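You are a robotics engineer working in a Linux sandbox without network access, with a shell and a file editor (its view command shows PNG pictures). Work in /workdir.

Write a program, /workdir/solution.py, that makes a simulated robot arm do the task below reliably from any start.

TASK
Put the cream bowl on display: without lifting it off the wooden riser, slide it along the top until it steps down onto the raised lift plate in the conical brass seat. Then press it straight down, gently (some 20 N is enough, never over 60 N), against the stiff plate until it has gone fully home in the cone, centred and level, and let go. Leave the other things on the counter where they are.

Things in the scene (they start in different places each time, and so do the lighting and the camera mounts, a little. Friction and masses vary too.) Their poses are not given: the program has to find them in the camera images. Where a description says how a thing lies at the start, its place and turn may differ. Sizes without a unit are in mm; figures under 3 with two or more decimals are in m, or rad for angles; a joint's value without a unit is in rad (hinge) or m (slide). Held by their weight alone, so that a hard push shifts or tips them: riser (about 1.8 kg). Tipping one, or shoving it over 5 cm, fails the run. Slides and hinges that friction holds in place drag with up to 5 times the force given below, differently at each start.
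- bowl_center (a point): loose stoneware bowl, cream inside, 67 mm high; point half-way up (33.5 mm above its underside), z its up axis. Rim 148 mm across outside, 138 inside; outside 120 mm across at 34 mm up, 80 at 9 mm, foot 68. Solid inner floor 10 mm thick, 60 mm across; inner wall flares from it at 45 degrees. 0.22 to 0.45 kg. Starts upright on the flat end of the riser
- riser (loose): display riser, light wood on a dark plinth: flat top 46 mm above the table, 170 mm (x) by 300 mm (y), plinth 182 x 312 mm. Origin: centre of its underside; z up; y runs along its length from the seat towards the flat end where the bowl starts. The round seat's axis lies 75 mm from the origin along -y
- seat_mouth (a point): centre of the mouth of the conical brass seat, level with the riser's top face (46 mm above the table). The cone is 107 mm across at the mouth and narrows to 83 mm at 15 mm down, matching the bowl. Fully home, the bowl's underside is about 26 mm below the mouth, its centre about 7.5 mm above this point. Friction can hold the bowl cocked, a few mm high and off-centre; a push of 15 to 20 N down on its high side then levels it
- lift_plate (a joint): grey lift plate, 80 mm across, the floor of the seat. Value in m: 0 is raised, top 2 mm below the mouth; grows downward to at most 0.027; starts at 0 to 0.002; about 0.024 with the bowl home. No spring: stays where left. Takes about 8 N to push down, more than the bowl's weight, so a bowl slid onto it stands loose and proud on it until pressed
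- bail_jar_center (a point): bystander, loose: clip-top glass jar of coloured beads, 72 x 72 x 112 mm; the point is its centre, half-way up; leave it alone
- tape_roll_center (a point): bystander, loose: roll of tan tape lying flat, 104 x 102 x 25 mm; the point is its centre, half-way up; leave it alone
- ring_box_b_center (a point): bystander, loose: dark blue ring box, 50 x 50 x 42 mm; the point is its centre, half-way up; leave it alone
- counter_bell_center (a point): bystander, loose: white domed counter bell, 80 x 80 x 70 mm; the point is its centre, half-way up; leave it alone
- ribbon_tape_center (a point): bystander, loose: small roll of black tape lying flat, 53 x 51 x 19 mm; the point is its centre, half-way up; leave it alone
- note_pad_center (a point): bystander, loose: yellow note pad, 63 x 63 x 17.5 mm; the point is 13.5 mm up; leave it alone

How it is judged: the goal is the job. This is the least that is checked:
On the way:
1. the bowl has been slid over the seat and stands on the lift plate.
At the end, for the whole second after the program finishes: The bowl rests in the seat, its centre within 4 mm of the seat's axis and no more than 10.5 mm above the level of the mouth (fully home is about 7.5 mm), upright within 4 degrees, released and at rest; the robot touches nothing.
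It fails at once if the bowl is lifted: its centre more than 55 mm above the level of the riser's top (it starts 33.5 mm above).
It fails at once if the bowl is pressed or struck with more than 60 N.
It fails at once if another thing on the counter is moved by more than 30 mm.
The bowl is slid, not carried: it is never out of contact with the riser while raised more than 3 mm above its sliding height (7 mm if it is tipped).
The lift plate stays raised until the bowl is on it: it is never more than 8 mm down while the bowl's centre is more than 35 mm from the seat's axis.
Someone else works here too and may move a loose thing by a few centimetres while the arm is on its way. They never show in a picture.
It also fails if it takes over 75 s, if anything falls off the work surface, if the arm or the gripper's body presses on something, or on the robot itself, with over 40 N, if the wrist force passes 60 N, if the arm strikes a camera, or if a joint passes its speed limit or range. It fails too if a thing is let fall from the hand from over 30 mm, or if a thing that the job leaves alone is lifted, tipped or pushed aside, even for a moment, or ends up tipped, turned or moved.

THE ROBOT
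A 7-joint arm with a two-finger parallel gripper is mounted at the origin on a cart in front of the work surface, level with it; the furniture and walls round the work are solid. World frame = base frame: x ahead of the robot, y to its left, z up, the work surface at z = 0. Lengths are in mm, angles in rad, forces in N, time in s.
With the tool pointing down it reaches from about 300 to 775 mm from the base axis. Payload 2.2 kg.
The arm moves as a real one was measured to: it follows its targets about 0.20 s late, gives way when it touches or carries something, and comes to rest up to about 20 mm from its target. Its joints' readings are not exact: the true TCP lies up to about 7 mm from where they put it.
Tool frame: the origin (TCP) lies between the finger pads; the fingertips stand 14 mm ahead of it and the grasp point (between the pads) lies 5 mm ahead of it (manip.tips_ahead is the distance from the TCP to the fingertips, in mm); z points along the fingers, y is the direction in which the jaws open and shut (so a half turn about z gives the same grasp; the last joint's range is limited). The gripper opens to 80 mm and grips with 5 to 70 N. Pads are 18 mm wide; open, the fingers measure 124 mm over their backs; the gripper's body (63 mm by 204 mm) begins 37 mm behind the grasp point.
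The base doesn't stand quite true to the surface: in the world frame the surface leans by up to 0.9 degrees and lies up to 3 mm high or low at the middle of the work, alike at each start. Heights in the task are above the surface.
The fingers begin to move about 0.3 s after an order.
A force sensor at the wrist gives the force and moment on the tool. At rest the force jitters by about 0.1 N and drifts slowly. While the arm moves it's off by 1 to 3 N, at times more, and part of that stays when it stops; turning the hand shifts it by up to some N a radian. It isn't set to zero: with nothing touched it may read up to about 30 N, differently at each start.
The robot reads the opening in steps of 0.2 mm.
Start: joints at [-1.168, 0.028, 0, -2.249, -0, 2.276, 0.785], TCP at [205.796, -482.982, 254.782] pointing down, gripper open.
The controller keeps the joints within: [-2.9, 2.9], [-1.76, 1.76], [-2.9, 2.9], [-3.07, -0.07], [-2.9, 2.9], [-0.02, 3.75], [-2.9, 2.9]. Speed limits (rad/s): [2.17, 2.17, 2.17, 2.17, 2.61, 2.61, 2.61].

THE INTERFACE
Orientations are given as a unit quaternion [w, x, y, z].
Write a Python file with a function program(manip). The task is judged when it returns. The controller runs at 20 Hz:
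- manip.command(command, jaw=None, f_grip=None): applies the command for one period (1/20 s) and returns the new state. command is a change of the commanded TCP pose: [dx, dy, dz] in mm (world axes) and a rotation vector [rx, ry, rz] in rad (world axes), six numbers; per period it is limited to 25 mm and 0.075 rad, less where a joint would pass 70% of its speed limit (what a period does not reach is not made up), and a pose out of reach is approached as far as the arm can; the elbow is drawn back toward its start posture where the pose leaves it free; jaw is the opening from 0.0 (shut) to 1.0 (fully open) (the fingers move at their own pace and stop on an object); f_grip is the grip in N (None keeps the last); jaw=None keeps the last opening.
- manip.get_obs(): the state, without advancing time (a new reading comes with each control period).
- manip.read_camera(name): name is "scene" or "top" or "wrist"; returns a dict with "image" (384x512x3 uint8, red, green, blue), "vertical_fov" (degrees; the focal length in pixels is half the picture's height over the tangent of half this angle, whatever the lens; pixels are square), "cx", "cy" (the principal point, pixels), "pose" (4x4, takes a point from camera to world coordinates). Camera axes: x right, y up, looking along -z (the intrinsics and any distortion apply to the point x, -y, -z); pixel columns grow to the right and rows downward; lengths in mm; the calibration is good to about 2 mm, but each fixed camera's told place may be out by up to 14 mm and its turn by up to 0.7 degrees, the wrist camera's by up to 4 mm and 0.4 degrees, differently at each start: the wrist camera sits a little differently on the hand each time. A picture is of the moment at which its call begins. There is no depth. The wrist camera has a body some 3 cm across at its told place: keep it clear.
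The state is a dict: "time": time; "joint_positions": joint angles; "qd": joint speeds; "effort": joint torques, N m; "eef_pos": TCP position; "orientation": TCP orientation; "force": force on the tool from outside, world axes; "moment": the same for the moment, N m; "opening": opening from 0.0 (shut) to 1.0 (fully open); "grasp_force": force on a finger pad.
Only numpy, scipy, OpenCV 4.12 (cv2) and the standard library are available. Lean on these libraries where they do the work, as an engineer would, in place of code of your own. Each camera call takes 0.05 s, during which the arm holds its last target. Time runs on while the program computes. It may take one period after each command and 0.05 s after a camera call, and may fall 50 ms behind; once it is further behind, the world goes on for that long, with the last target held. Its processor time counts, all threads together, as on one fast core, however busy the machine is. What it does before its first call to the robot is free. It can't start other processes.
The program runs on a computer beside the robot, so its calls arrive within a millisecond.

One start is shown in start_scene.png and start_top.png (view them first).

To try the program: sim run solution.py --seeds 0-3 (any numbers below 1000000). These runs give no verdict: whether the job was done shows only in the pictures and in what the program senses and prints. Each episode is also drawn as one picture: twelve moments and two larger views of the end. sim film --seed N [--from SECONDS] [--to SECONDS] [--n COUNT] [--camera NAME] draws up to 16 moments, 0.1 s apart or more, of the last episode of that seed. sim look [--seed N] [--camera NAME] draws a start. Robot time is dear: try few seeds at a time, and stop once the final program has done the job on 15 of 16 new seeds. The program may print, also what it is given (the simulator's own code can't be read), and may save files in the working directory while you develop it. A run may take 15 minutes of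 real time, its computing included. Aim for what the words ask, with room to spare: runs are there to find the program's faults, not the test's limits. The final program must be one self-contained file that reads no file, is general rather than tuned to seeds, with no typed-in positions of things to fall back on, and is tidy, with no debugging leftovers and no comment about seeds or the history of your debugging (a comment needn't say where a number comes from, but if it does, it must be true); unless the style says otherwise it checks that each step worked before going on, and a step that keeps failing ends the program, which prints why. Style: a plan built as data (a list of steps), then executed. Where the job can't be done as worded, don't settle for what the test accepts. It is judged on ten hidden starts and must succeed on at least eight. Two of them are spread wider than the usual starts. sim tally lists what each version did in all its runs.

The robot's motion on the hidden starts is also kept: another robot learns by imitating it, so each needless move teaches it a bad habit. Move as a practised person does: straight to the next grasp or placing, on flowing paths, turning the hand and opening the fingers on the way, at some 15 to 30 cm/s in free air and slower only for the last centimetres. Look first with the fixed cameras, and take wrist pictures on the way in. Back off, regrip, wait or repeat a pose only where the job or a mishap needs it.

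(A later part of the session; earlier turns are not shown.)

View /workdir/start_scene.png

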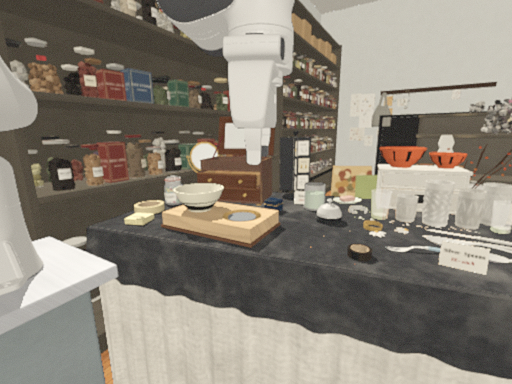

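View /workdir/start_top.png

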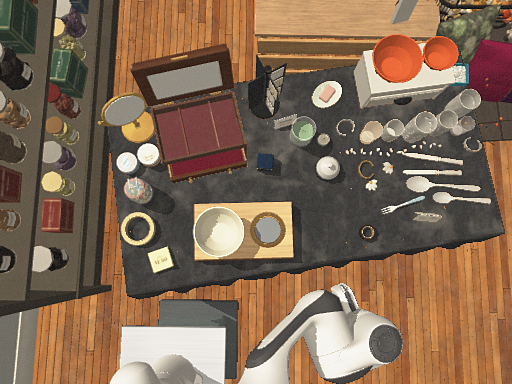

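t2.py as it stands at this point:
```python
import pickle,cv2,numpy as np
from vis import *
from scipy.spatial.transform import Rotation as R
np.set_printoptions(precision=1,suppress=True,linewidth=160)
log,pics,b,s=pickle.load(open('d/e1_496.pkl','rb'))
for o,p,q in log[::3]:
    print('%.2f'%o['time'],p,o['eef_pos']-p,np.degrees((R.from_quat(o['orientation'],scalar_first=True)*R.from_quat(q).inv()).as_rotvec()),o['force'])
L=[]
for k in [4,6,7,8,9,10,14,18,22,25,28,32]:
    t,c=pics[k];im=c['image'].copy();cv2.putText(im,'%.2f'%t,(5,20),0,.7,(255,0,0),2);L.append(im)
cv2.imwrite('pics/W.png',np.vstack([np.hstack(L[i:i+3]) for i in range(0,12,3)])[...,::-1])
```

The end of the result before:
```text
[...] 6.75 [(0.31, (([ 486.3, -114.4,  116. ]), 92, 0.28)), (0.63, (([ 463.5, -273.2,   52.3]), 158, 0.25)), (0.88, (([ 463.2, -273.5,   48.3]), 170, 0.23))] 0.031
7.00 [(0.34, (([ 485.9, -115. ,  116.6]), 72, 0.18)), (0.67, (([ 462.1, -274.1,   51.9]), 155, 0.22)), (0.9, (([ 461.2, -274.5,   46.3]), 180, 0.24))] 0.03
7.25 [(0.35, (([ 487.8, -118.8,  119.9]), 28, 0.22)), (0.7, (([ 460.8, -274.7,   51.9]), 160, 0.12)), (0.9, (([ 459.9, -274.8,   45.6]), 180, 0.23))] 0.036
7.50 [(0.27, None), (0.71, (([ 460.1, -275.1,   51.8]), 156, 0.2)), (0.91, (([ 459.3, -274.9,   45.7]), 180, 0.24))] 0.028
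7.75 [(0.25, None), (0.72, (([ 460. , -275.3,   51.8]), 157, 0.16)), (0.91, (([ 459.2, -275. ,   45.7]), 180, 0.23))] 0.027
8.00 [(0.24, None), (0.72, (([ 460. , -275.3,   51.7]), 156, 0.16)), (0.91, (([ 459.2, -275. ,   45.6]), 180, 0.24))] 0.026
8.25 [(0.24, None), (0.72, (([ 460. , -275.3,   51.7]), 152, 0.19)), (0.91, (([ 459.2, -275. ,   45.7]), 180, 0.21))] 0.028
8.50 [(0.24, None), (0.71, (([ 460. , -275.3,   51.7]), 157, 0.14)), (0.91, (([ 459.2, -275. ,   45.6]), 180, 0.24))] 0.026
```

```bash
cd /workdir; sed '/^for t,c in pics\[5/,$d' t4.py > t5.py; cat >> t5.py <<'E'
from scipy.spatial.transform import Rotation as R
np.set_printoptions(precision=3)
D=[]
for k in (7,8,9,10,11,14,19,22,26,27,28,29,32):
    t,c=pics[k];ti=tint(c['image'])
    for j,(p,r,sg) in enumerate((([486,-115,116.],74,0),([462,-274,52.],53.5,1))):
        f=fit(c,ti,np.array(p),r,sg)
        if f and f[1]>70: D.append((j,c,edges(c,ti,f[0],r,1.75,sg)))
def res(x,mask):
    z=np.zeros(len(mask));z[mask]=x;x=z;out=[]
    n=R.from_rotvec([x[6],x[7],0]).apply([0,0,1])
    for j,c,uv in D:
        f=192/np.tan(np.radians(c['vertical_fov'])/2)*(1+x[8]);T=np.asarray(c['pose'])
        a=(uv-[c['cx']+x[15],c['cy']+x[16]])/f;a=a*(1+x[9]*(a**2).sum(1,keepdims=True))
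        d=R.from_rotvec(x[10:13]).apply(np.c_[a[:,0],-a[:,1],-np.ones(len(a))])@T[:3,:3].T;o=T[:3,3]
        ctr=x[3*j:3*j+3]+([486,-115,116.],[462,-274,52.])[j]
        P=o+d*(((ctr-o)@n)/(d@n))[:,None]
        out.append(np.linalg.norm(P-ctr,axis=1)-(74,53.5)[j]-x[13+j])
    return np.concatenate(out)
for name,ex in (('none',[]),('rot',[10,11,12]),('k1',[9]),('rot+tilt',[6,7,10,11,12]),('rot+tilt+rad',[6,7,10,11,12,13,14]),('+k1',[6,7,9,10,11,12,13,14]),('+f',[6,7,8,9,10,11,12,13,14])):
    m=np.zeros(17,bool);m[:6]=1;m[ex]=1
    s=least_squares(res,np.zeros(m.sum()),args=(m,),loss='cauchy',f_scale=.5,x_scale='jac');z=np.zeros(17);z[m]=s.x;z[[6,7,10,11,12]]*=57.3
    print(name,round(s.cost,1),np.median(abs(s.fun)).round(3),z)
E
python3 t5.py
```

```text
none 553.3 0.701 [-0.185  0.237  0.105 -0.331 -0.585 -0.878  0.     0.     0.     0.     0.     0.     0.     0.     0.     0.     0.   ]
rot 382.6 0.492 [ 1.731  1.766  0.259 -0.515  1.337 -1.321  0.     0.     0.     0.     0.205  0.604 -0.947  0.     0.     0.     0.   ]
k1 545.1 0.671 [-0.515  0.259 -0.703 -0.496 -0.494 -2.146  0.     0.     0.    -0.016  0.     0.     0.     0.     0.     0.     0.   ]
rot+tilt 320.4 0.4 [ 1.061  2.508  0.237 -2.051  2.028 -1.511  0.247  2.025  0.     0.    -0.302  0.687 -0.876  0.     0.     0.     0.   ]
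rot+tilt+rad 231.9 0.294 [ 0.284  3.171 -0.628 -3.108  1.99  -3.054  0.392  1.495  0.     0.    -0.408  0.742 -0.903  0.599  0.744  0.     0.   ]
+k1 227.5 0.302 [ 0.232  2.9   -0.932 -3.173  1.777 -3.47   0.411  1.546  0.    -0.006 -0.38   0.685 -0.899  0.538  0.735  0.     0.   ]
+f 210.2 0.275 [-0.016  2.687 -3.414 -3.761  1.674 -7.051  0.355  1.054  0.018 -0.004 -0.19   0.62  -0.934  0.394  0.799  0.     0.   ]
```

```bash
cd /workdir; cat > solution.py <<'E'
"""Slide the bowl along the riser into the brass seat and press it home."""
import cv2
import numpy as np
from scipy.ndimage import gaussian_filter
from scipy.optimize import least_squares
from scipy.spatial.transform import Rotation

cv2.setNumThreads(1)
DT, LAG = 0.05, 0.2
TOP_Z, RIM_Z = 46.0, 113.0
RIM_R, MOUTH_R, PLATE_R = 74.0, 53.5, 40.0
ANGLES = np.linspace(0, 2 * np.pi, 180, endpoint=False)
SPOKES = np.c_[np.cos(ANGLES), np.sin(ANGLES), np.zeros_like(ANGLES)]
norm = np.linalg.norm

class View:
    def __init__(self, shot):
        self.rgb = shot["image"]
        self.pos, self.rot = np.asarray(shot["pose"])[:3, 3], np.asarray(shot["pose"])[:3, :3]
        self.focal = len(self.rgb) / 2 / np.tan(np.radians(shot["vertical_fov"]) / 2)
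        self.centre = np.array([shot["cx"], shot["cy"]])
        logs = cv2.log(self.rgb.astype(np.float32) + 8)
        self.tint = logs[..., 2] - logs[..., 0]
    def project(self, points):
        q = (points - self.pos) @ self.rot
        return (self.centre + self.focal * q[..., :2] * [-1, 1] / q[..., 2:]).astype(np.float32)
    def rays(self, pixels):
        return np.c_[(pixels - self.centre) * [1, -1] / self.focal, -np.ones(len(pixels))] @ self.rot.T
    def plan(self, channel, corner, size, z, res):
        n = np.ceil(np.asarray(size) / res).astype(int)
        quad = np.float32([[0, 0], [n[0], 0], n, [0, n[1]]])
        warp = cv2.getPerspectiveTransform(quad, self.project(np.c_[corner + quad * res, np.full(4, z)]))
        return cv2.warpPerspective(channel.astype(np.float32), warp, n.tolist(), flags=cv2.INTER_LINEAR | cv2.WARP_INVERSE_MAP, borderMode=cv2.BORDER_REPLICATE)
    def edge_rays(self, centre, radius, band, sign):
        radii = radius + np.arange(-band, band + 0.01, 0.25)
        uv = self.project(centre + SPOKES[:, None] * radii[:, None])
        profile = cv2.remap(self.tint, uv[..., 0], uv[..., 1], cv2.INTER_LINEAR)
        slope = 4 * gaussian_filter(profile, (0.5, 3), order=(0, 1), mode=("wrap", "nearest"))
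        slope = slope * sign if sign else abs(slope)
        spoke, best = np.arange(len(uv)), slope.argmax(1)
        good = (slope[spoke, best] > 0.04) & (best > 1) & (best < len(radii) - 2)
        good &= ((uv > 2) & (uv < [509, 355])).all((1, 2))
        return self.rays(uv[spoke, best][good])
    def fit_circle(self, centre, radius, sign):
        for band in (6.0, 2.5):
            rays = self.edge_rays(centre, radius, band, sign)
            if len(rays) < 25:
                return None
            slopes = rays[:, :2] / rays[:, 2:]
            fit = least_squares(lambda c: norm(self.pos[:2] + slopes * (c[2] - self.pos[2]) - c[:2], axis=1) - radius, centre, loss="cauchy", f_scale=band / 5, max_nfev=8)
            centre = fit.x
        return centre, rays[abs(fit.fun) < 1.0]

def ring_score(image, radius, floor):
    smooth = cv2.GaussianBlur(image, (0, 0), 0.7)
    gx, gy = cv2.Sobel(smooth, -1, 1, 0) / 8, cv2.Sobel(smooth, -1, 0, 1) / 8
    size = np.hypot(gx, gy) + floor
    n = int(radius + 3)
    y, x = np.mgrid[-n:n + 1, -n:n + 1].astype(np.float32)
    r = np.hypot(x, y) + 1e-6
    w = np.exp(-0.5 * ((r - radius) / 0.7) ** 2)
    w /= w.sum() * r
    return cv2.filter2D(gx / size, -1, w * x, borderType=0) + cv2.filter2D(gy / size, -1, w * y, borderType=0)

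def search(view, what, near, reach, res):
    corner, size = near[:2] - reach, 2 * np.broadcast_to(reach, 2)
    if what == "bowl":
        score = -ring_score(view.plan(view.rgb[..., 2], corner, size, near[2], res), RIM_R / res, 4)
    else:
        tint = view.plan(view.tint, corner, size, near[2], res)
        score = (ring_score(tint, MOUTH_R / res, .03) - ring_score(tint, PLATE_R / res, .03)) / 2
    _, best, _, at = cv2.minMaxLoc(score)
    return np.r_[corner + np.array(at) * res, near[2]], best

def cap(v, limit):
    return v * min(1.0, limit / max(norm(v), 1e-9))

class Arm:
    def __init__(self, manip):
        self.manip = manip
        self.read(manip.get_obs())
        self.zero = self.obs["force"].copy()
        self.ref, self.vel, self.trim = self.pos.copy(), np.zeros(3), np.zeros(3)
        self.sent, self.sent_rot = self.pos.copy(), self.rot
        self.ref_rot, self.goal_rot, self.spin, self.rot_trim = self.rot, self.rot, np.zeros(3), np.zeros(3)
        self.past = [(self.time, *self.ref)]
        self.ref_time = self.time - DT
    def read(self, obs):
        self.obs, self.time, self.pos = obs, obs["time"], np.array(obs["eef_pos"])
        self.rot = Rotation.from_quat(obs["orientation"], scalar_first=True)
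    @property
    def force(self):
        return self.obs["force"] - self.zero
    def look(self, name):
        return View(self.manip.read_camera(name))
    def towards(self, goal, speed, brake=450.0):
        gap = goal - self.ref[:len(goal)]
        return cap(5.0 * gap, min(speed, np.sqrt(2 * brake * norm(gap))))
    def step(self, velocity, trim=(1, 1, 1), accel=800.0):
        now = self.manip.get_obs()["time"]
        dt, self.ref_time = np.clip(now - self.ref_time, DT, 2 * DT), now
        self.vel = self.vel + cap(velocity - self.vel, accel * dt)
        self.ref = self.ref + self.vel * dt
        turn = (self.goal_rot * self.ref_rot.inv()).as_rotvec()
        self.spin = self.spin + cap(cap(4 * turn, 0.95) - self.spin, 3.0 * dt)
        self.ref_rot = Rotation.from_rotvec(self.spin * dt) * self.ref_rot
        self.past = self.past[-12:] + [(now, *self.ref)]
        past = np.array(self.past)
        due = np.array([np.interp(self.time - LAG, past[:, 0], past[:, k]) for k in (1, 2, 3)])
        calm = 1 / (1 + (norm(self.vel) / 100) ** 2)
        self.trim += 2.0 * calm * dt * np.asarray(trim) * np.clip(due - self.pos, -8, 8)
        if norm(turn) < 0.02 and all(trim):
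            self.rot_trim += 1.5 * dt * (self.ref_rot * self.rot.inv()).as_rotvec()
        move = cap(self.ref + self.trim - self.sent, 24.5)
        twist = cap((Rotation.from_rotvec(self.rot_trim) * self.ref_rot * self.sent_rot.inv()).as_rotvec(), 0.074)
        self.sent, self.sent_rot = self.sent + move, Rotation.from_rotvec(twist) * self.sent_rot
        self.read(self.manip.command(np.r_[move, twist], jaw=1.0, f_grip=70.0))
        DBG(self)

def DBG(a): pass

def program(manip):
    arm = Arm(manip)
    top = arm.look("top")
    seat, s1 = search(top, "seat", np.array([525., -100, TOP_Z]), np.array([275., 550]), 3.)
    bowl, s2 = search(top, "bowl", np.r_[seat[:2], RIM_Z], 280., 3.)
    print(seat, s1, bowl, s2)
    P = dict(bowl=bowl, seat=seat)
    def aim():
        d = P["bowl"] - P["seat"]
        arm.goal_rot = Rotation.from_euler("xz", [np.pi, np.arctan2(d[1], d[0]) - np.pi / 2])
    aim()
    def track(names, wide=True):
        v = arm.look("wrist")
        for n in names:
            r, sg = (RIM_R, 0) if n == "bowl" else (MOUTH_R, 1)
            c = search(v, n, P[n], r + 60, 2.5)[0] if wide else P[n]
            f = v.fit_circle(c, r, sg)
            if f and len(f[1]) > (80 if wide else 30) and abs(f[0][2] - P[n][2]) < 12: P[n] = f[0]
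    k = 0
    while arm.time < 10:
        k += 1
        b = P["bowl"]
        off = norm(b[:2] - arm.pos[:2])
        low = b[2] - 37 + 14 + 9
        if off < 230 and k % 3 == 0:
            track(["bowl", "seat"])
            if off > 20: aim()
        z = min(250, low + np.interp(off, [6, 20, 200], [0, 60, 160]))
        arm.step(np.r_[arm.towards(b[:2], 270), np.clip(4 * (z - arm.ref[2]), -150, 150)])
        if arm.pos[2] < low + 10: break
    print("in", arm.time, P, arm.pos)
    arm.zero = arm.obs["force"].copy()
    while arm.force[2] < 5 and arm.pos[2] > low - 25:
        arm.step(np.r_[arm.towards(P["bowl"][:2], 50), -15], trim=(1, 1, 0))
    for _ in range(8): arm.step(np.zeros(3), trim=(0, 0, 0))
    track(["bowl"], False)
    zt = arm.pos[2]
    print("touch", arm.time, P, arm.pos, arm.force)
    t0 = arm.time; hold = P["bowl"] - arm.pos
    arm.trim += arm.ref - arm.pos; arm.ref = arm.pos.copy(); arm.past = [(arm.time, *arm.ref)]
    while arm.time < t0 + 5:
        k += 1
        if k % 4 == 0:
            P["bowl"] = arm.pos + hold; p = arm.pos.copy(); track(["bowl"], False); hold = P["bowl"] - p
        g = P["seat"][:2] - hold[:2]
        arm.step(np.r_[arm.towards(g, 90, 150), 4 * (zt + 1.5 - arm.ref[2])], accel=300)
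        if norm(g - arm.pos[:2]) < 1 and norm(arm.vel) < 5: break
    print("slid", arm.time, P, arm.pos, arm.force, hold)
    t0 = arm.time
    while arm.time < t0 + 4:
        k += 1
        if k % 6 == 0:
            P["bowl"] = arm.pos + hold; p = arm.pos.copy(); track(["bowl"], False); hold = P["bowl"] - p
        arm.step(np.r_[0, 0, -np.clip(1.0 * (30 - arm.force[2]), -20, 20)], trim=(0, 0, 0))
    print("pressed", arm.time, P, arm.pos, arm.force, hold, zt - arm.pos[2])
    g = arm.ref + [0, 0, 110]
    for k in range(40):
        arm.step(arm.towards(g, 150), trim=(0, 0, 0))
        if k % 4 == 0: track(["bowl"], False)
    print("end", P)
E
cat > tail.py <<'E'

import pickle as _pk
_prog=program
_L=dict(log=[],pics=[],dbg=[])
def DBG(a): _L['dbg'].append((a.time,a.ref.copy(),a.sent.copy(),a.pos.copy(),a.force.copy(),a.obs['opening'],a.obs['moment'].copy(),(a.rot*a.ref_rot.inv()).as_rotvec()))
_st=Arm.step
class _W:
    def __init__(s,m): s.m=m; s.tips_ahead=m.tips_ahead
    def get_obs(s): return s.m.get_obs()
    def command(s,*a,**k):
        o=s.m.command(*a,**k);_L['log'].append(o);return o
    def read_camera(s,n):
        t=s.m.get_obs()['time'];c=s.m.read_camera(n);_L['pics'].append((t,n,c));return c
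def program(m):
    np.set_printoptions(precision=1,suppress=True)
    try:_prog(_W(m))
    finally:
        f='d/r_%d.pkl'%abs(_L['pics'][0][2]['pose'][0][3]*1000);_pk.dump(_L,open(f,'wb'));print(f)
E
cat > run.sh <<'E'
cat solution.py tail.py > dev.py; sim run dev.py --seeds $1 > last.log; cat last.log
python3 - <<'P'
import re,os
for m in re.finditer(r'seed (\d+): .*?(d/r_\d+.pkl)',open('last.log').read(),re.S): os.rename(m[2],f'd/run{m[1]}.pkl')
P
E
cat > show.py <<'E'
import pickle,sys,numpy as np
np.set_printoptions(precision=1,suppress=True,linewidth=200,floatmode='fixed',sign=' ')
L=pickle.load(open(f'd/run{sys.argv[1]}.pkl','rb'));a,b,n=float(sys.argv[2]),float(sys.argv[3]),int(sys.argv[4])
for t,ref,sent,pos,f,op,mo,ro in L['dbg'][::n]:
    if a<=t<=b:print('%.2f'%t,'pos',pos,'ref-',ref-pos,'sent-',sent-pos,'F',f,'%.1f'%(op*80),np.degrees(ro))
E
bash run.sh 0; python3 show.py 0 0 30 2
```

```text
seed 0: ran (14.55 s)
  peaks (forces smoothed over 0.04 s; joint_speed as a share of its limit): {'wrist_N': 27.59, 'joint_speed': 0.2}
  printed:
    [ 466. -269.   46.] 0.7988758087158203 [ 495. -108.  113.] 0.7865431308746338
    in 3.05 {'bowl': array([ 486.8, -114. ,  114.1]), 'seat': array([ 464.1, -272.2,   51. ])} [ 484.8 -113.1  105.5]
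    touch 4.2 {'bowl': array([ 487.1, -114.3,  113.5]), 'seat': array([ 464.1, -272.2,   51. ])} [ 489.2 -114.    96.9] [-3.3  2.2  8.1]
    slid 6.75 {'bowl': array([ 465.2, -272.1,  112.8]), 'seat': array([ 464.1, -272.2,   51. ])} [ 464.8 -275.4   96.1] [0.  2.5 1.9] [ 0.2  2.7 16.8]
    pressed 10.75 {'bowl': array([ 464.9, -273.5,   93. ]), 'seat': array([ 464.1, -272.2,   51. ])} [ 463.1 -277.2   72.6] [-8.9  7.5 25.4] [ 1.8  3.7 20.2] 24.294824641042567
    end {'bowl': array([ 469.6, -270. ,  112.4]), 'seat': array([ 464.1, -272.2,   51. ])}
    d/r_390172.pkl
seed 0 drawn, picture: /workdir/pics/film_16_0.png
1 run
0.10 pos [ 205.3 -481.9  251.0] ref- [ 4.9  6.3 -0.1] sent- [ 4.9  6.3 -0.1] F [ 0.0 -0.1  0.1] 79.9 [ 0.0  0.0 -1.7]
0.20 pos [ 206.0 -481.3  250.8] ref- [12.8 16.8 -0.1] sent- [12.8 16.8 -0.1] F [-1.4 -0.1  0.2] 79.9 [ 0.1  0.0 -4.5]
0.30 pos [ 211.1 -477.1  248.9] ref- [ 21.2  30.0   1.6] sent- [ 21.2  30.1   1.6] F [-1.7 -0.9  0.6] 79.9 [ 0.3  0.2 -7.7]
0.40 pos [ 221.8 -467.2  246.1] ref- [ 27.0  41.5   4.2] sent- [ 27.1  41.7   4.3] F [-2.5 -0.9  0.6] 79.9 [  0.7   0.4 -10.0]
0.50 pos [ 237.8 -450.7  244.2] ref- [ 27.6  46.4   6.0] sent- [ 27.7  46.8   6.2] F [-1.9 -0.5  0.3] 79.9 [  1.1   0.7 -10.9]
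0.60 pos [ 256.6 -429.8  244.0] ref- [ 25.3  46.8   6.2] sent- [ 25.5  47.4   6.5] F [-3.0 -0.4 -0.1] 79.9 [  1.3   1.0 -11.1]
0.70 pos [ 275.3 -407.1  244.8] ref- [ 23.1  45.4   5.2] sent- [ 23.3  46.2   5.7] F [-3.7 -0.1  0.1] 79.9 [  1.2   1.2 -11.1]
0.80 pos [ 292.5 -384.2  246.0] ref- [ 22.5  43.8   4.1] sent- [ 22.6  44.8   4.7] F [-4.1  0.3 -0.6] 79.9 [  1.0   1.4 -11.0]
0.90 pos [ 308.6 -361.5  246.9] ref- [ 22.9  42.5   3.1] sent- [ 23.0  43.7   3.9] F [-4.9 -0.9 -0.3] 79.9 [  0.8   1.5 -11.0]
1.00 pos [ 324.2 -339.1  247.4] ref- [ 23.8  41.5   2.6] sent- [ 23.9  42.8   3.4] F [-4.8 -0.3 -0.7] 79.9 [  0.7   1.5 -10.6]
1.10 pos [ 339.8 -317.0  247.8] ref- [ 24.8  40.6   2.2] sent- [ 24.8  42.2   3.1] F [-5.6 -1.0 -0.3] 79.9 [ 0.6  1.5 -8.8]
1.20 pos [ 355.5 -294.9  248.0] ref- [ 25.6  39.9   2.0] sent- [ 25.6  41.7   2.9] F [-5.2 -0.3 -0.5] 79.9 [ 0.6  1.4 -6.5]
1.30 pos [ 371.3 -272.9  248.3] ref- [ 26.4  39.2   1.8] sent- [ 26.4  41.2   2.7] F [-7.8 -1.8 -0.2] 79.9 [ 0.5  1.4 -4.5]
1.45 pos [ 393.9 -240.1  248.3] ref- [ 28.6  38.5   1.7] sent- [ 27.1  38.6   2.7] F [-6.3 -2.2 -0.0] 79.9 [ 0.4  1.2 -0.8]
1.55 pos [ 405.8 -221.0  248.3] ref- [33.2 40.7 -3.1] sent- [33.4 43.1 -2.0] F [-7.6 -2.2  0.1] 79.9 [ 0.3  1.1  0.6]
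1.70 pos [ 425.4 -188.1  247.8] ref- [ 37.0  38.8 -14.0] sent- [ 37.5  41.5 -13.0] F [-7.5 -2.0  0.0] 79.9 [-0.3  0.6 -0.4]
1.85 pos [ 446.5 -154.1  241.9] ref- [ 29.4  25.4 -25.4] sent- [ 30.4  28.5 -24.6] F [-5.9 -1.5 -0.3] 79.9 [-0.3  0.0 -0.2]
1.95 pos [ 458.0 -135.2  233.6] ref- [ 22.6  13.8 -30.4] sent- [ 24.1  17.1 -30.1] F [-5.7 -1.6  0.1] 79.9 [-0.1 -0.1  0.1]
2.10 pos [ 469.1 -117.9  214.5] ref- [ 14.3   0.3 -29.9] sent- [ 16.7   3.5 -30.4] F [-7.5 -1.5  0.5] 79.9 [ 0.1 -0.1  0.5]
2.25 pos [ 474.5 -112.5  193.0] ref- [ 10.3  -3.6 -30.5] sent- [ 13.5  -0.7 -31.8] F [-7.0 -2.1  0.2] 79.9 [ 0.2  0.0  0.7]
2.35 pos [ 476.5 -112.0  179.3] ref- [  9.0  -3.5 -29.6] sent- [ 12.8  -1.0 -31.5] F [-7.2 -2.4 -0.2] 79.9 [ 0.3  0.1  0.8]
2.50 pos [ 478.4 -112.5  157.7] ref- [  7.5  -2.5 -24.8] sent- [ 12.3  -0.6 -27.8] F [-7.9 -2.5 -0.7] 79.9 [ 0.3  0.2  0.7]
2.65 pos [ 480.2 -112.9  138.3] ref- [  5.8  -1.9 -18.3] sent- [ 11.7  -0.5 -22.6] F [-7.0 -2.6 -0.5] 79.9 [ 0.3  0.2  0.6]
2.75 pos [ 481.2 -112.8  127.6] ref- [  4.8  -1.8 -14.0] sent- [ 11.6  -0.6 -19.0] F [-7.2 -1.9 -0.7] 79.9 [ 0.4  0.2  0.5]
2.90 pos [ 482.9 -112.8  114.4] ref- [ 3.4 -1.5 -7.2] sent- [ 11.2  -0.8 -12.9] F [-7.1 -2.7 -0.2] 79.9 [ 0.4  0.2  0.3]
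3.05 pos [ 484.8 -113.1  105.5] ref- [ 1.8 -1.0 -2.0] sent- [10.4 -0.8 -7.7] F [-7.1 -2.7 -0.1] 79.9 [ 0.3  0.2  0.2]
3.15 pos [ 486.0 -113.1  101.9] ref- [ 0.7 -0.9  0.2] sent- [ 9.5 -1.0 -5.5] F [ 0.0  0.2 -0.6] 79.9 [ 0.3  0.2  0.2]
3.25 pos [ 487.1 -113.4   99.5] ref- [-0.4 -0.7  1.0] sent- [ 8.5 -0.9 -4.7] F [-0.1  0.1  0.2] 79.9 [ 0.3  0.2  0.1]
3.35 pos [ 487.8 -113.7   98.1] ref- [-1.0 -0.3  1.0] sent- [ 7.7 -0.7 -4.7] F [-1.0  0.9  2.2] 79.9 [ 0.2  0.2  0.1]
3.45 pos [ 488.4 -113.6   97.7] ref- [-1.6 -0.4 -0.2] sent- [ 7.0 -0.8 -5.9] F [-1.3  0.9  2.0] 79.9 [ 0.1  0.1  0.2]
3.55 pos [ 488.5 -113.6   97.6] ref- [-1.7 -0.3 -1.5] sent- [ 6.5 -0.8 -7.2] F [-1.7  1.2  3.2] 79.9 [-0.0  0.1  0.2]
3.65 pos [ 488.6 -113.7   97.4] ref- [-1.8 -0.3 -2.9] sent- [ 6.1 -0.9 -8.6] F [-2.3  1.6  4.1] 79.9 [-0.2  0.1  0.3]
3.75 pos [ 488.6 -113.8   97.2] ref- [-1.8 -0.2 -4.2] sent- [ 5.7 -0.8 -9.9] F [-2.5  1.8  4.8] 79.9 [-0.3  0.1  0.3]
3.85 pos [ 488.8 -113.8   97.1] ref- [-1.9 -0.1 -4.8] sent- [  5.4  -0.8 -10.5] F [-3.0  1.9  6.1] 79.9 [-0.4  0.1  0.4]
3.95 pos [ 488.8 -113.9   97.0] ref- [-2.0 -0.1 -4.7] sent- [  5.3  -0.7 -10.4] F [-3.3  2.1  6.8] 79.9 [-0.5  0.1  0.4]
4.05 pos [ 489.0 -113.9   96.9] ref- [-2.1 -0.0 -4.7] sent- [  5.2  -0.7 -10.4] F [-3.4  2.1  7.3] 79.9 [-0.6  0.1  0.5]
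4.15 pos [ 489.1 -114.0   96.9] ref- [-2.3  0.0 -4.6] sent- [  5.1  -0.6 -10.3] F [-3.5  2.3  7.9] 79.9 [-0.7  0.1  0.5]
4.35 pos [ 489.2 -114.1   96.7] ref- [-0.5 -2.9  0.3] sent- [  4.5  -3.5 -10.0] F [-2.9  1.9  7.1] 79.9 [-0.8  0.1  0.5]
4.45 pos [ 489.3 -114.3   96.8] ref- [-1.3 -7.9  0.6] sent- [ 3.7 -8.5 -9.6] F [-2.0  3.3  6.3] 79.9 [-0.8  0.0  0.4]
4.60 pos [ 489.4 -116.7   96.9] ref- [ -3.3 -18.1   1.0] sent- [  1.6 -19.0  -9.2] F [ 0.2  3.6  4.6] 79.9 [-0.7 -0.2 -0.2]
4.70 pos [ 489.1 -120.8   96.9] ref- [ -4.2 -22.9   1.2] sent- [  0.5 -24.6  -9.0] F [-0.1  3.4  4.3] 79.9 [-0.6 -0.2 -0.4]
4.85 pos [ 487.6 -133.4   96.9] ref- [ -4.7 -23.7   1.4] sent- [ -0.4 -26.6  -8.7] F [ 0.3  2.2  3.5] 79.9 [-0.6 -0.3 -0.5]
4.95 pos [ 486.3 -143.2   96.9] ref- [ -4.8 -22.8   1.4] sent- [ -0.8 -26.6  -8.5] F [ 0.5  3.5  3.7] 79.9 [-0.5 -0.4 -0.5]
5.10 pos [ 483.9 -159.7   96.8] ref- [ -4.4 -19.6   1.5] sent- [ -0.8 -24.8  -8.1] F [-0.8  2.5  3.1] 79.9 [-0.4 -0.5 -0.5]
5.20 pos [ 482.6 -169.5   96.8] ref- [ -4.3 -18.7   1.5] sent- [ -1.0 -24.5  -7.9] F [ 0.1  2.2  3.2] 79.9 [-0.4 -0.6 -0.4]
5.35 pos [ 480.5 -184.5   96.7] ref- [ -4.3 -17.1   1.6] sent- [ -1.4 -23.8  -7.6] F [ 0.2  2.6  4.5] 79.9 [-0.4 -0.8 -0.3]
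5.45 pos [ 479.3 -193.4   96.7] ref- [ -4.4 -17.1   1.7] sent- [ -1.7 -24.1  -7.4] F [-0.1  2.9  3.9] 79.9 [-0.4 -0.9 -0.3]
5.60 pos [ 476.9 -207.5   96.5] ref- [ -4.0 -16.3   1.8] sent- [ -1.7 -24.0  -6.9] F [-0.2  2.4  3.6] 79.9 [-0.3 -0.8 -0.2]
5.70 pos [ 475.3 -216.4   96.5] ref- [ -3.8 -16.4   1.9] sent- [ -1.7 -24.4  -6.7] F [ 0.2  2.4  3.3] 79.9 [-0.2 -0.6 -0.2]
5.85 pos [ 472.5 -230.8   96.2] ref- [ -3.0 -15.2   2.2] sent- [ -1.2 -23.7  -6.1] F [ 0.4  1.8  2.5] 79.9 [-0.1 -0.4 -0.1]
5.95 pos [ 470.9 -239.6   95.9] ref- [ -2.7 -14.9   2.4] sent- [ -1.0 -23.6  -5.5] F [ 1.1  2.3  2.8] 79.9 [-0.1 -0.2 -0.1]
6.10 pos [ 468.0 -253.6   95.3] ref- [ -1.6 -11.2   3.0] sent- [ -0.0 -20.3  -4.4] F [ 0.2  1.0  0.5] 79.9 [ 0.0 -0.0 -0.1]
6.20 pos [ 466.5 -261.7   94.8] ref- [-0.9 -7.6  3.6] sent- [  0.7 -16.8  -3.3] F [ 0.0  2.2  2.7] 79.9 [-0.0  0.1 -0.1]
6.35 pos [ 465.3 -270.8   95.4] ref- [-0.7 -1.3  3.0] sent- [  1.0 -10.4  -2.9] F [-0.2  2.0  2.6] 79.9 [-0.0  0.1 -0.0]
6.45 pos [ 465.1 -274.0   95.8] ref- [-0.8  1.2  2.6] sent- [ 1.0 -7.5 -2.8] F [-0.1  2.2  2.0] 79.9 [-0.0  0.1 -0.0]
6.60 pos [ 464.8 -275.3   96.1] ref- [-0.8  1.3  2.2] sent- [ 0.9 -6.6 -2.4] F [-0.1  2.0  1.7] 79.9 [ 0.0  0.1  0.0]
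6.70 pos [ 464.8 -275.3   96.2] ref- [-0.9  0.9  2.2] sent- [ 0.7 -6.5 -2.0] F [-0.1  2.3  1.8] 79.9 [ 0.1  0.1  0.1]
6.80 pos [ 464.8 -275.4   96.2] ref- [-0.8  0.8  1.2] sent- [ 0.7 -6.4 -2.7] F [-0.2  2.4  1.9] 79.9 [ 0.1  0.1  0.1]
6.90 pos [ 464.8 -275.4   96.2] ref- [-0.8  0.9 -0.8] sent- [ 0.7 -6.4 -4.8] F [-0.3  2.3  2.0] 79.9 [ 0.1  0.1  0.1]
7.05 pos [ 464.5 -275.7   95.9] ref- [-0.6  1.2 -3.5] sent- [ 0.9 -6.1 -7.5] F [ 0.0  1.9  2.7] 79.9 [ 0.1  0.1  0.1]
7.15 pos [ 464.3 -276.1   95.5] ref- [-0.3  1.5 -5.1] sent- [ 1.2 -5.7 -9.0] F [-0.1  2.0  3.5] 79.9 [ 0.1  0.2  0.1]
7.25 pos [ 464.1 -276.7   94.8] ref- [-0.1  2.2 -6.4] sent- [  1.4  -5.1 -10.4] F [-0.0  1.7  3.3] 79.9 [ 0.1  0.2  0.1]
7.40 pos [ 464.2 -277.3   94.3] ref- [-0.3  2.8 -9.0] sent- [  1.3  -4.5 -12.9] F [-0.3  2.8  6.0] 79.9 [ 0.1  0.2  0.0]
7.50 pos [ 464.2 -277.3   94.2] ref- [ -0.2   2.7 -10.8] sent- [  1.3  -4.5 -14.7] F [-0.4  2.6  7.3] 79.9 [ 0.2  0.2  0.0]
7.60 pos [ 464.1 -277.2   93.9] ref- [ -0.2   2.7 -12.5] sent- [  1.3  -4.5 -16.5] F [-0.3  2.6  7.4] 79.9 [ 0.2  0.2  0.0]
7.75 pos [ 464.1 -277.2   92.6] ref- [ -0.2   2.7 -14.3] sent- [  1.4  -4.5 -18.2] F [-0.4  2.5  7.5] 79.9 [ 0.2  0.3  0.0]
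7.85 pos [ 464.1 -277.3   91.3] ref- [ -0.1   2.7 -14.9] sent- [  1.4  -4.5 -18.9] F [ 0.1  2.2  7.8] 79.9 [ 0.3  0.4  0.0]
7.95 pos [ 464.1 -277.4   89.6] ref- [ -0.1   2.8 -15.3] sent- [  1.4  -4.4 -19.2] F [-0.1  2.4  7.9] 79.9 [ 0.4  0.5  0.0]
8.10 pos [ 464.1 -277.4   86.6] ref- [ -0.2   2.8 -15.2] sent- [  1.4  -4.4 -19.2] F [ 0.2  2.6  8.1] 79.9 [ 0.4  0.5  0.0]
8.20 pos [ 464.1 -277.4   84.6] ref- [ -0.2   2.8 -15.3] sent- [  1.4  -4.4 -19.2] F [-0.3  2.4  8.0] 79.9 [ 0.5  0.5  0.0]
8.30 pos [ 464.1 -277.4   82.6] ref- [ -0.2   2.8 -15.2] sent- [  1.4  -4.4 -19.1] F [ 0.1  2.1  8.0] 79.9 [ 0.5  0.5  0.0]
8.45 pos [ 464.1 -277.4   79.4] ref- [ -0.1   2.8 -15.0] sent- [  1.4  -4.4 -19.0] F [-0.5  2.3  8.2] 79.9 [ 0.5  0.5  0.0]
8.55 pos [ 464.1 -277.4   77.5] ref- [ -0.2   2.8 -15.2] sent- [  1.4  -4.4 -19.1] F [-0.1  2.3  7.8] 79.9 [ 0.5  0.5  0.0]
8.65 pos [ 463.9 -277.4   75.6] ref- [  0.0   2.8 -15.2] sent- [  1.6  -4.4 -19.1] F [-1.9  2.2  9.4] 79.9 [ 0.6  0.5  0.0]
8.80 pos [ 463.3 -277.4   74.4] ref- [  0.7   2.9 -16.9] sent- [  2.2  -4.4 -20.9] F [-2.2  3.5 11.5] 79.9 [ 0.6  0.6  0.0]
8.90 pos [ 463.3 -277.4   74.3] ref- [  0.7   2.9 -18.7] sent- [  2.2  -4.4 -22.7] F [-2.8  3.7 12.1] 79.9 [ 0.6  0.6  0.0]
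9.00 pos [ 463.2 -277.4   74.0] ref- [  0.8   2.9 -20.2] sent- [  2.3  -4.4 -24.2] F [-3.5  4.1 13.9] 79.9 [ 0.6  0.7  0.0]
9.15 pos [ 463.1 -277.4   73.8] ref- [  0.8   2.8 -22.3] sent- [  2.3  -4.4 -26.3] F [-4.1  4.4 15.3] 79.9 [ 0.6  0.7  0.0]
9.25 pos [ 463.1 -277.4   73.7] ref- [  0.8   2.9 -23.7] sent- [  2.4  -4.4 -27.7] F [-4.7  4.9 16.4] 79.9 [ 0.6  0.7  0.0]
9.35 pos [ 463.1 -277.4   73.5] ref- [  0.8   2.8 -24.9] sent- [  2.4  -4.4 -28.8] F [-5.1  5.1 17.5] 79.9 [ 0.6  0.7  0.0]
9.50 pos [ 463.1 -277.4   73.4] ref- [  0.9   2.8 -26.6] sent- [  2.4  -4.4 -30.6] F [-5.8  5.5 18.5] 79.9 [ 0.6  0.7  0.0]
9.60 pos [ 463.1 -277.4   73.3] ref- [  0.9   2.8 -27.7] sent- [  2.4  -4.4 -31.6] F [-5.8  5.6 19.3] 79.9 [ 0.6  0.7  0.0]
9.70 pos [ 463.1 -277.3   73.2] ref- [  0.9   2.8 -28.6] sent- [  2.4  -4.5 -32.5] F [-6.5  5.9 20.4] 79.9 [ 0.6  0.7  0.0]
9.85 pos [ 463.1 -277.3   73.1] ref- [  0.9   2.8 -30.0] sent- [  2.4  -4.4 -33.9] F [-6.7  6.2 21.3] 79.9 [ 0.6  0.7  0.0]
9.95 pos [ 463.1 -277.3   73.1] ref- [  0.9   2.8 -30.8] sent- [  2.4  -4.4 -34.7] F [-7.2  6.4 22.1] 79.9 [ 0.6  0.7 -0.0]
10.05 pos [ 463.1 -277.3   73.0] ref- [  0.9   2.8 -31.5] sent- [  2.4  -4.5 -35.5] F [-7.5  6.6 22.3] 79.9 [ 0.6  0.7 -0.0]
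10.20 pos [ 463.1 -277.3   73.0] ref- [  0.9   2.8 -32.5] sent- [  2.4  -4.4 -36.5] F [-7.8  6.7 23.2] 79.9 [ 0.6  0.7 -0.0]
10.30 pos [ 463.1 -277.3   72.9] ref- [  0.9   2.8 -33.2] sent- [  2.4  -4.4 -37.1] F [-8.0  6.8 23.9] 79.9 [ 0.6  0.7 -0.0]
10.40 pos [ 463.1 -277.3   72.8] ref- [  0.9   2.8 -33.7] sent- [  2.4  -4.5 -37.6] F [-8.3  7.2 24.2] 79.9 [ 0.5  0.7 -0.0]
10.55 pos [ 463.1 -277.3   72.8] ref- [  0.9   2.7 -34.5] sent- [  2.4  -4.5 -38.4] F [-8.3  7.4 24.6] 79.9 [ 0.5  0.7 -0.0]
10.65 pos [ 463.1 -277.2   72.7] ref- [  0.9   2.7 -35.0] sent- [  2.4  -4.5 -38.9] F [-8.3  7.5 25.1] 79.9 [ 0.5  0.7 -0.0]
10.75 pos [ 463.1 -277.2   72.6] ref- [  0.9   2.6 -35.3] sent- [  2.4  -4.6 -39.3] F [-8.9  7.5 25.4] 79.9 [ 0.5  0.7 -0.0]
10.90 pos [ 463.1 -277.2   72.6] ref- [  0.9   2.6 -22.0] sent- [  2.4  -4.6 -26.0] F [-8.7  7.7 25.8] 79.9 [ 0.5  0.7 -0.0]
11.00 pos [ 463.2 -277.2   72.8] ref- [ 0.7  2.7 -7.3] sent- [  2.3  -4.6 -11.3] F [-7.5  6.9 19.4] 79.9 [ 0.5  0.7 -0.0]
11.15 pos [ 463.5 -277.3   73.4] ref- [  0.5   2.7  14.6] sent- [ 2.0 -4.5 10.7] F [-4.2  5.1  7.9] 79.9 [ 0.5  0.6 -0.2]
11.25 pos [ 463.8 -277.1   74.4] ref- [  0.2   2.6  28.7] sent- [ 1.7 -4.6 24.7] F [-0.6  3.4  0.8] 79.9 [ 0.6  0.5 -0.2]
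11.40 pos [ 465.5 -279.2   83.8] ref- [-1.5  4.7 41.8] sent- [-0.0 -2.5 37.8] F [-0.2  0.1 -0.7] 79.9 [ 0.5  0.5 -0.1]
11.50 pos [ 466.6 -282.1   95.5] ref- [-2.7  7.6 39.6] sent- [-1.1  0.3 35.7] F [-0.4  0.1 -2.3] 79.9 [ 0.4  0.5 -0.1]
11.65 pos [ 468.0 -284.3  117.4] ref- [-4.1  9.7 25.3] sent- [-2.5  2.5 21.4] F [ 0.2  0.3  1.5] 79.9 [ 0.2  0.4 -0.1]
11.75 pos [ 468.4 -284.7  128.2] ref- [-4.5 10.2 16.5] sent- [-2.9  2.9 12.5] F [ 0.1 -0.5  0.8] 79.9 [ 0.1  0.3 -0.1]
11.90 pos [ 468.4 -284.8  136.2] ref- [-4.4 10.3 10.1] sent- [-2.9  3.1  6.2] F [ 0.3  0.2  0.2] 79.9 [ 0.1  0.3 -0.1]
12.00 pos [ 468.2 -284.8  137.2] ref- [-4.2 10.2  9.5] sent- [-2.7  3.0  5.5] F [ 0.1  0.3 -0.0] 79.9 [ 0.1  0.3 -0.1]
12.15 pos [ 467.9 -284.6  137.1] ref- [-4.0 10.1  9.9] sent- [-2.4  2.8  6.0] F [ 0.2  0.4 -0.2] 79.9 [ 0.1  0.4 -0.1]
12.25 pos [ 467.9 -284.6  137.1] ref- [-3.9 10.0 10.1] sent- [-2.4  2.8  6.1] F [ 0.1  0.5 -0.2] 79.9 [ 0.1  0.4 -0.1]
12.40 pos [ 467.8 -284.5  137.0] ref- [-3.9 10.0 10.2] sent- [-2.4  2.7  6.2] F [-0.1  0.5 -0.0] 79.9 [ 0.1  0.4 -0.1]
12.50 pos [ 467.8 -284.5  137.0] ref- [-3.9 10.0 10.2] sent- [-2.4  2.7  6.2] F [ 0.1  0.4  0.0] 79.9 [ 0.2  0.4 -0.1]
12.65 pos [ 467.8 -284.5  137.0] ref- [-3.9 10.0 10.2] sent- [-2.4  2.7  6.3] F [ 0.1  0.5 -0.0] 79.9 [ 0.2  0.4 -0.1]
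12.75 pos [ 467.8 -284.5  137.0] ref- [-3.9 10.0 10.2] sent- [-2.4  2.8  6.2] F [-0.2  0.4 -0.0] 79.9 [ 0.2  0.4 -0.1]
12.90 pos [ 467.8 -284.5  137.0] ref- [-3.9 10.0 10.2] sent- [-2.4  2.7  6.3] F [ 0.0  0.6  0.0] 79.9 [ 0.2  0.4 -0.1]
13.00 pos [ 467.9 -284.5  137.1] ref- [-3.9 10.0 10.2] sent- [-2.4  2.7  6.2] F [ 0.1  0.4 -0.2] 79.9 [ 0.2  0.4 -0.1]
13.15 pos [ 467.8 -284.5  137.0] ref- [-3.9  9.9 10.2] sent- [-2.4  2.7  6.3] F [ 0.2  0.4 -0.1] 79.9 [ 0.2  0.4 -0.1]
13.25 pos [ 467.8 -284.5  137.0] ref- [-3.9 10.0 10.2] sent- [-2.4  2.7  6.3] F [ 0.0  0.4 -0.0] 79.9 [ 0.2  0.4 -0.1]
```

View /workdir/pics/film_16_0.png

```bash
cd /workdir; cat > wp.py <<'E'
import pickle,sys,cv2,numpy as np
L=pickle.load(open(f'd/run{sys.argv[1]}.pkl','rb'));P=[p for p in L['pics'] if p[1]=='wrist']
ts=np.array([p[0] for p in P]);o=[]
for t in map(float,sys.argv[2:]):
    t,_,c=P[abs(ts-t).argmin()];im=c['image'].copy();cv2.putText(im,'%.2f'%t,(5,20),0,.7,(255,0,0),2);o.append(im)
while len(o)%3:o.append(o[0]*0)
cv2.imwrite('pics/W.png',np.vstack([np.hstack(o[i:i+3]) for i in range(0,len(o),3)])[...,::-1])
E
python3 wp.py 0 1.3 1.8 2.8 4.2 5.3 5.9 6.7 10.6 13
```

View /workdir/pics/W.png

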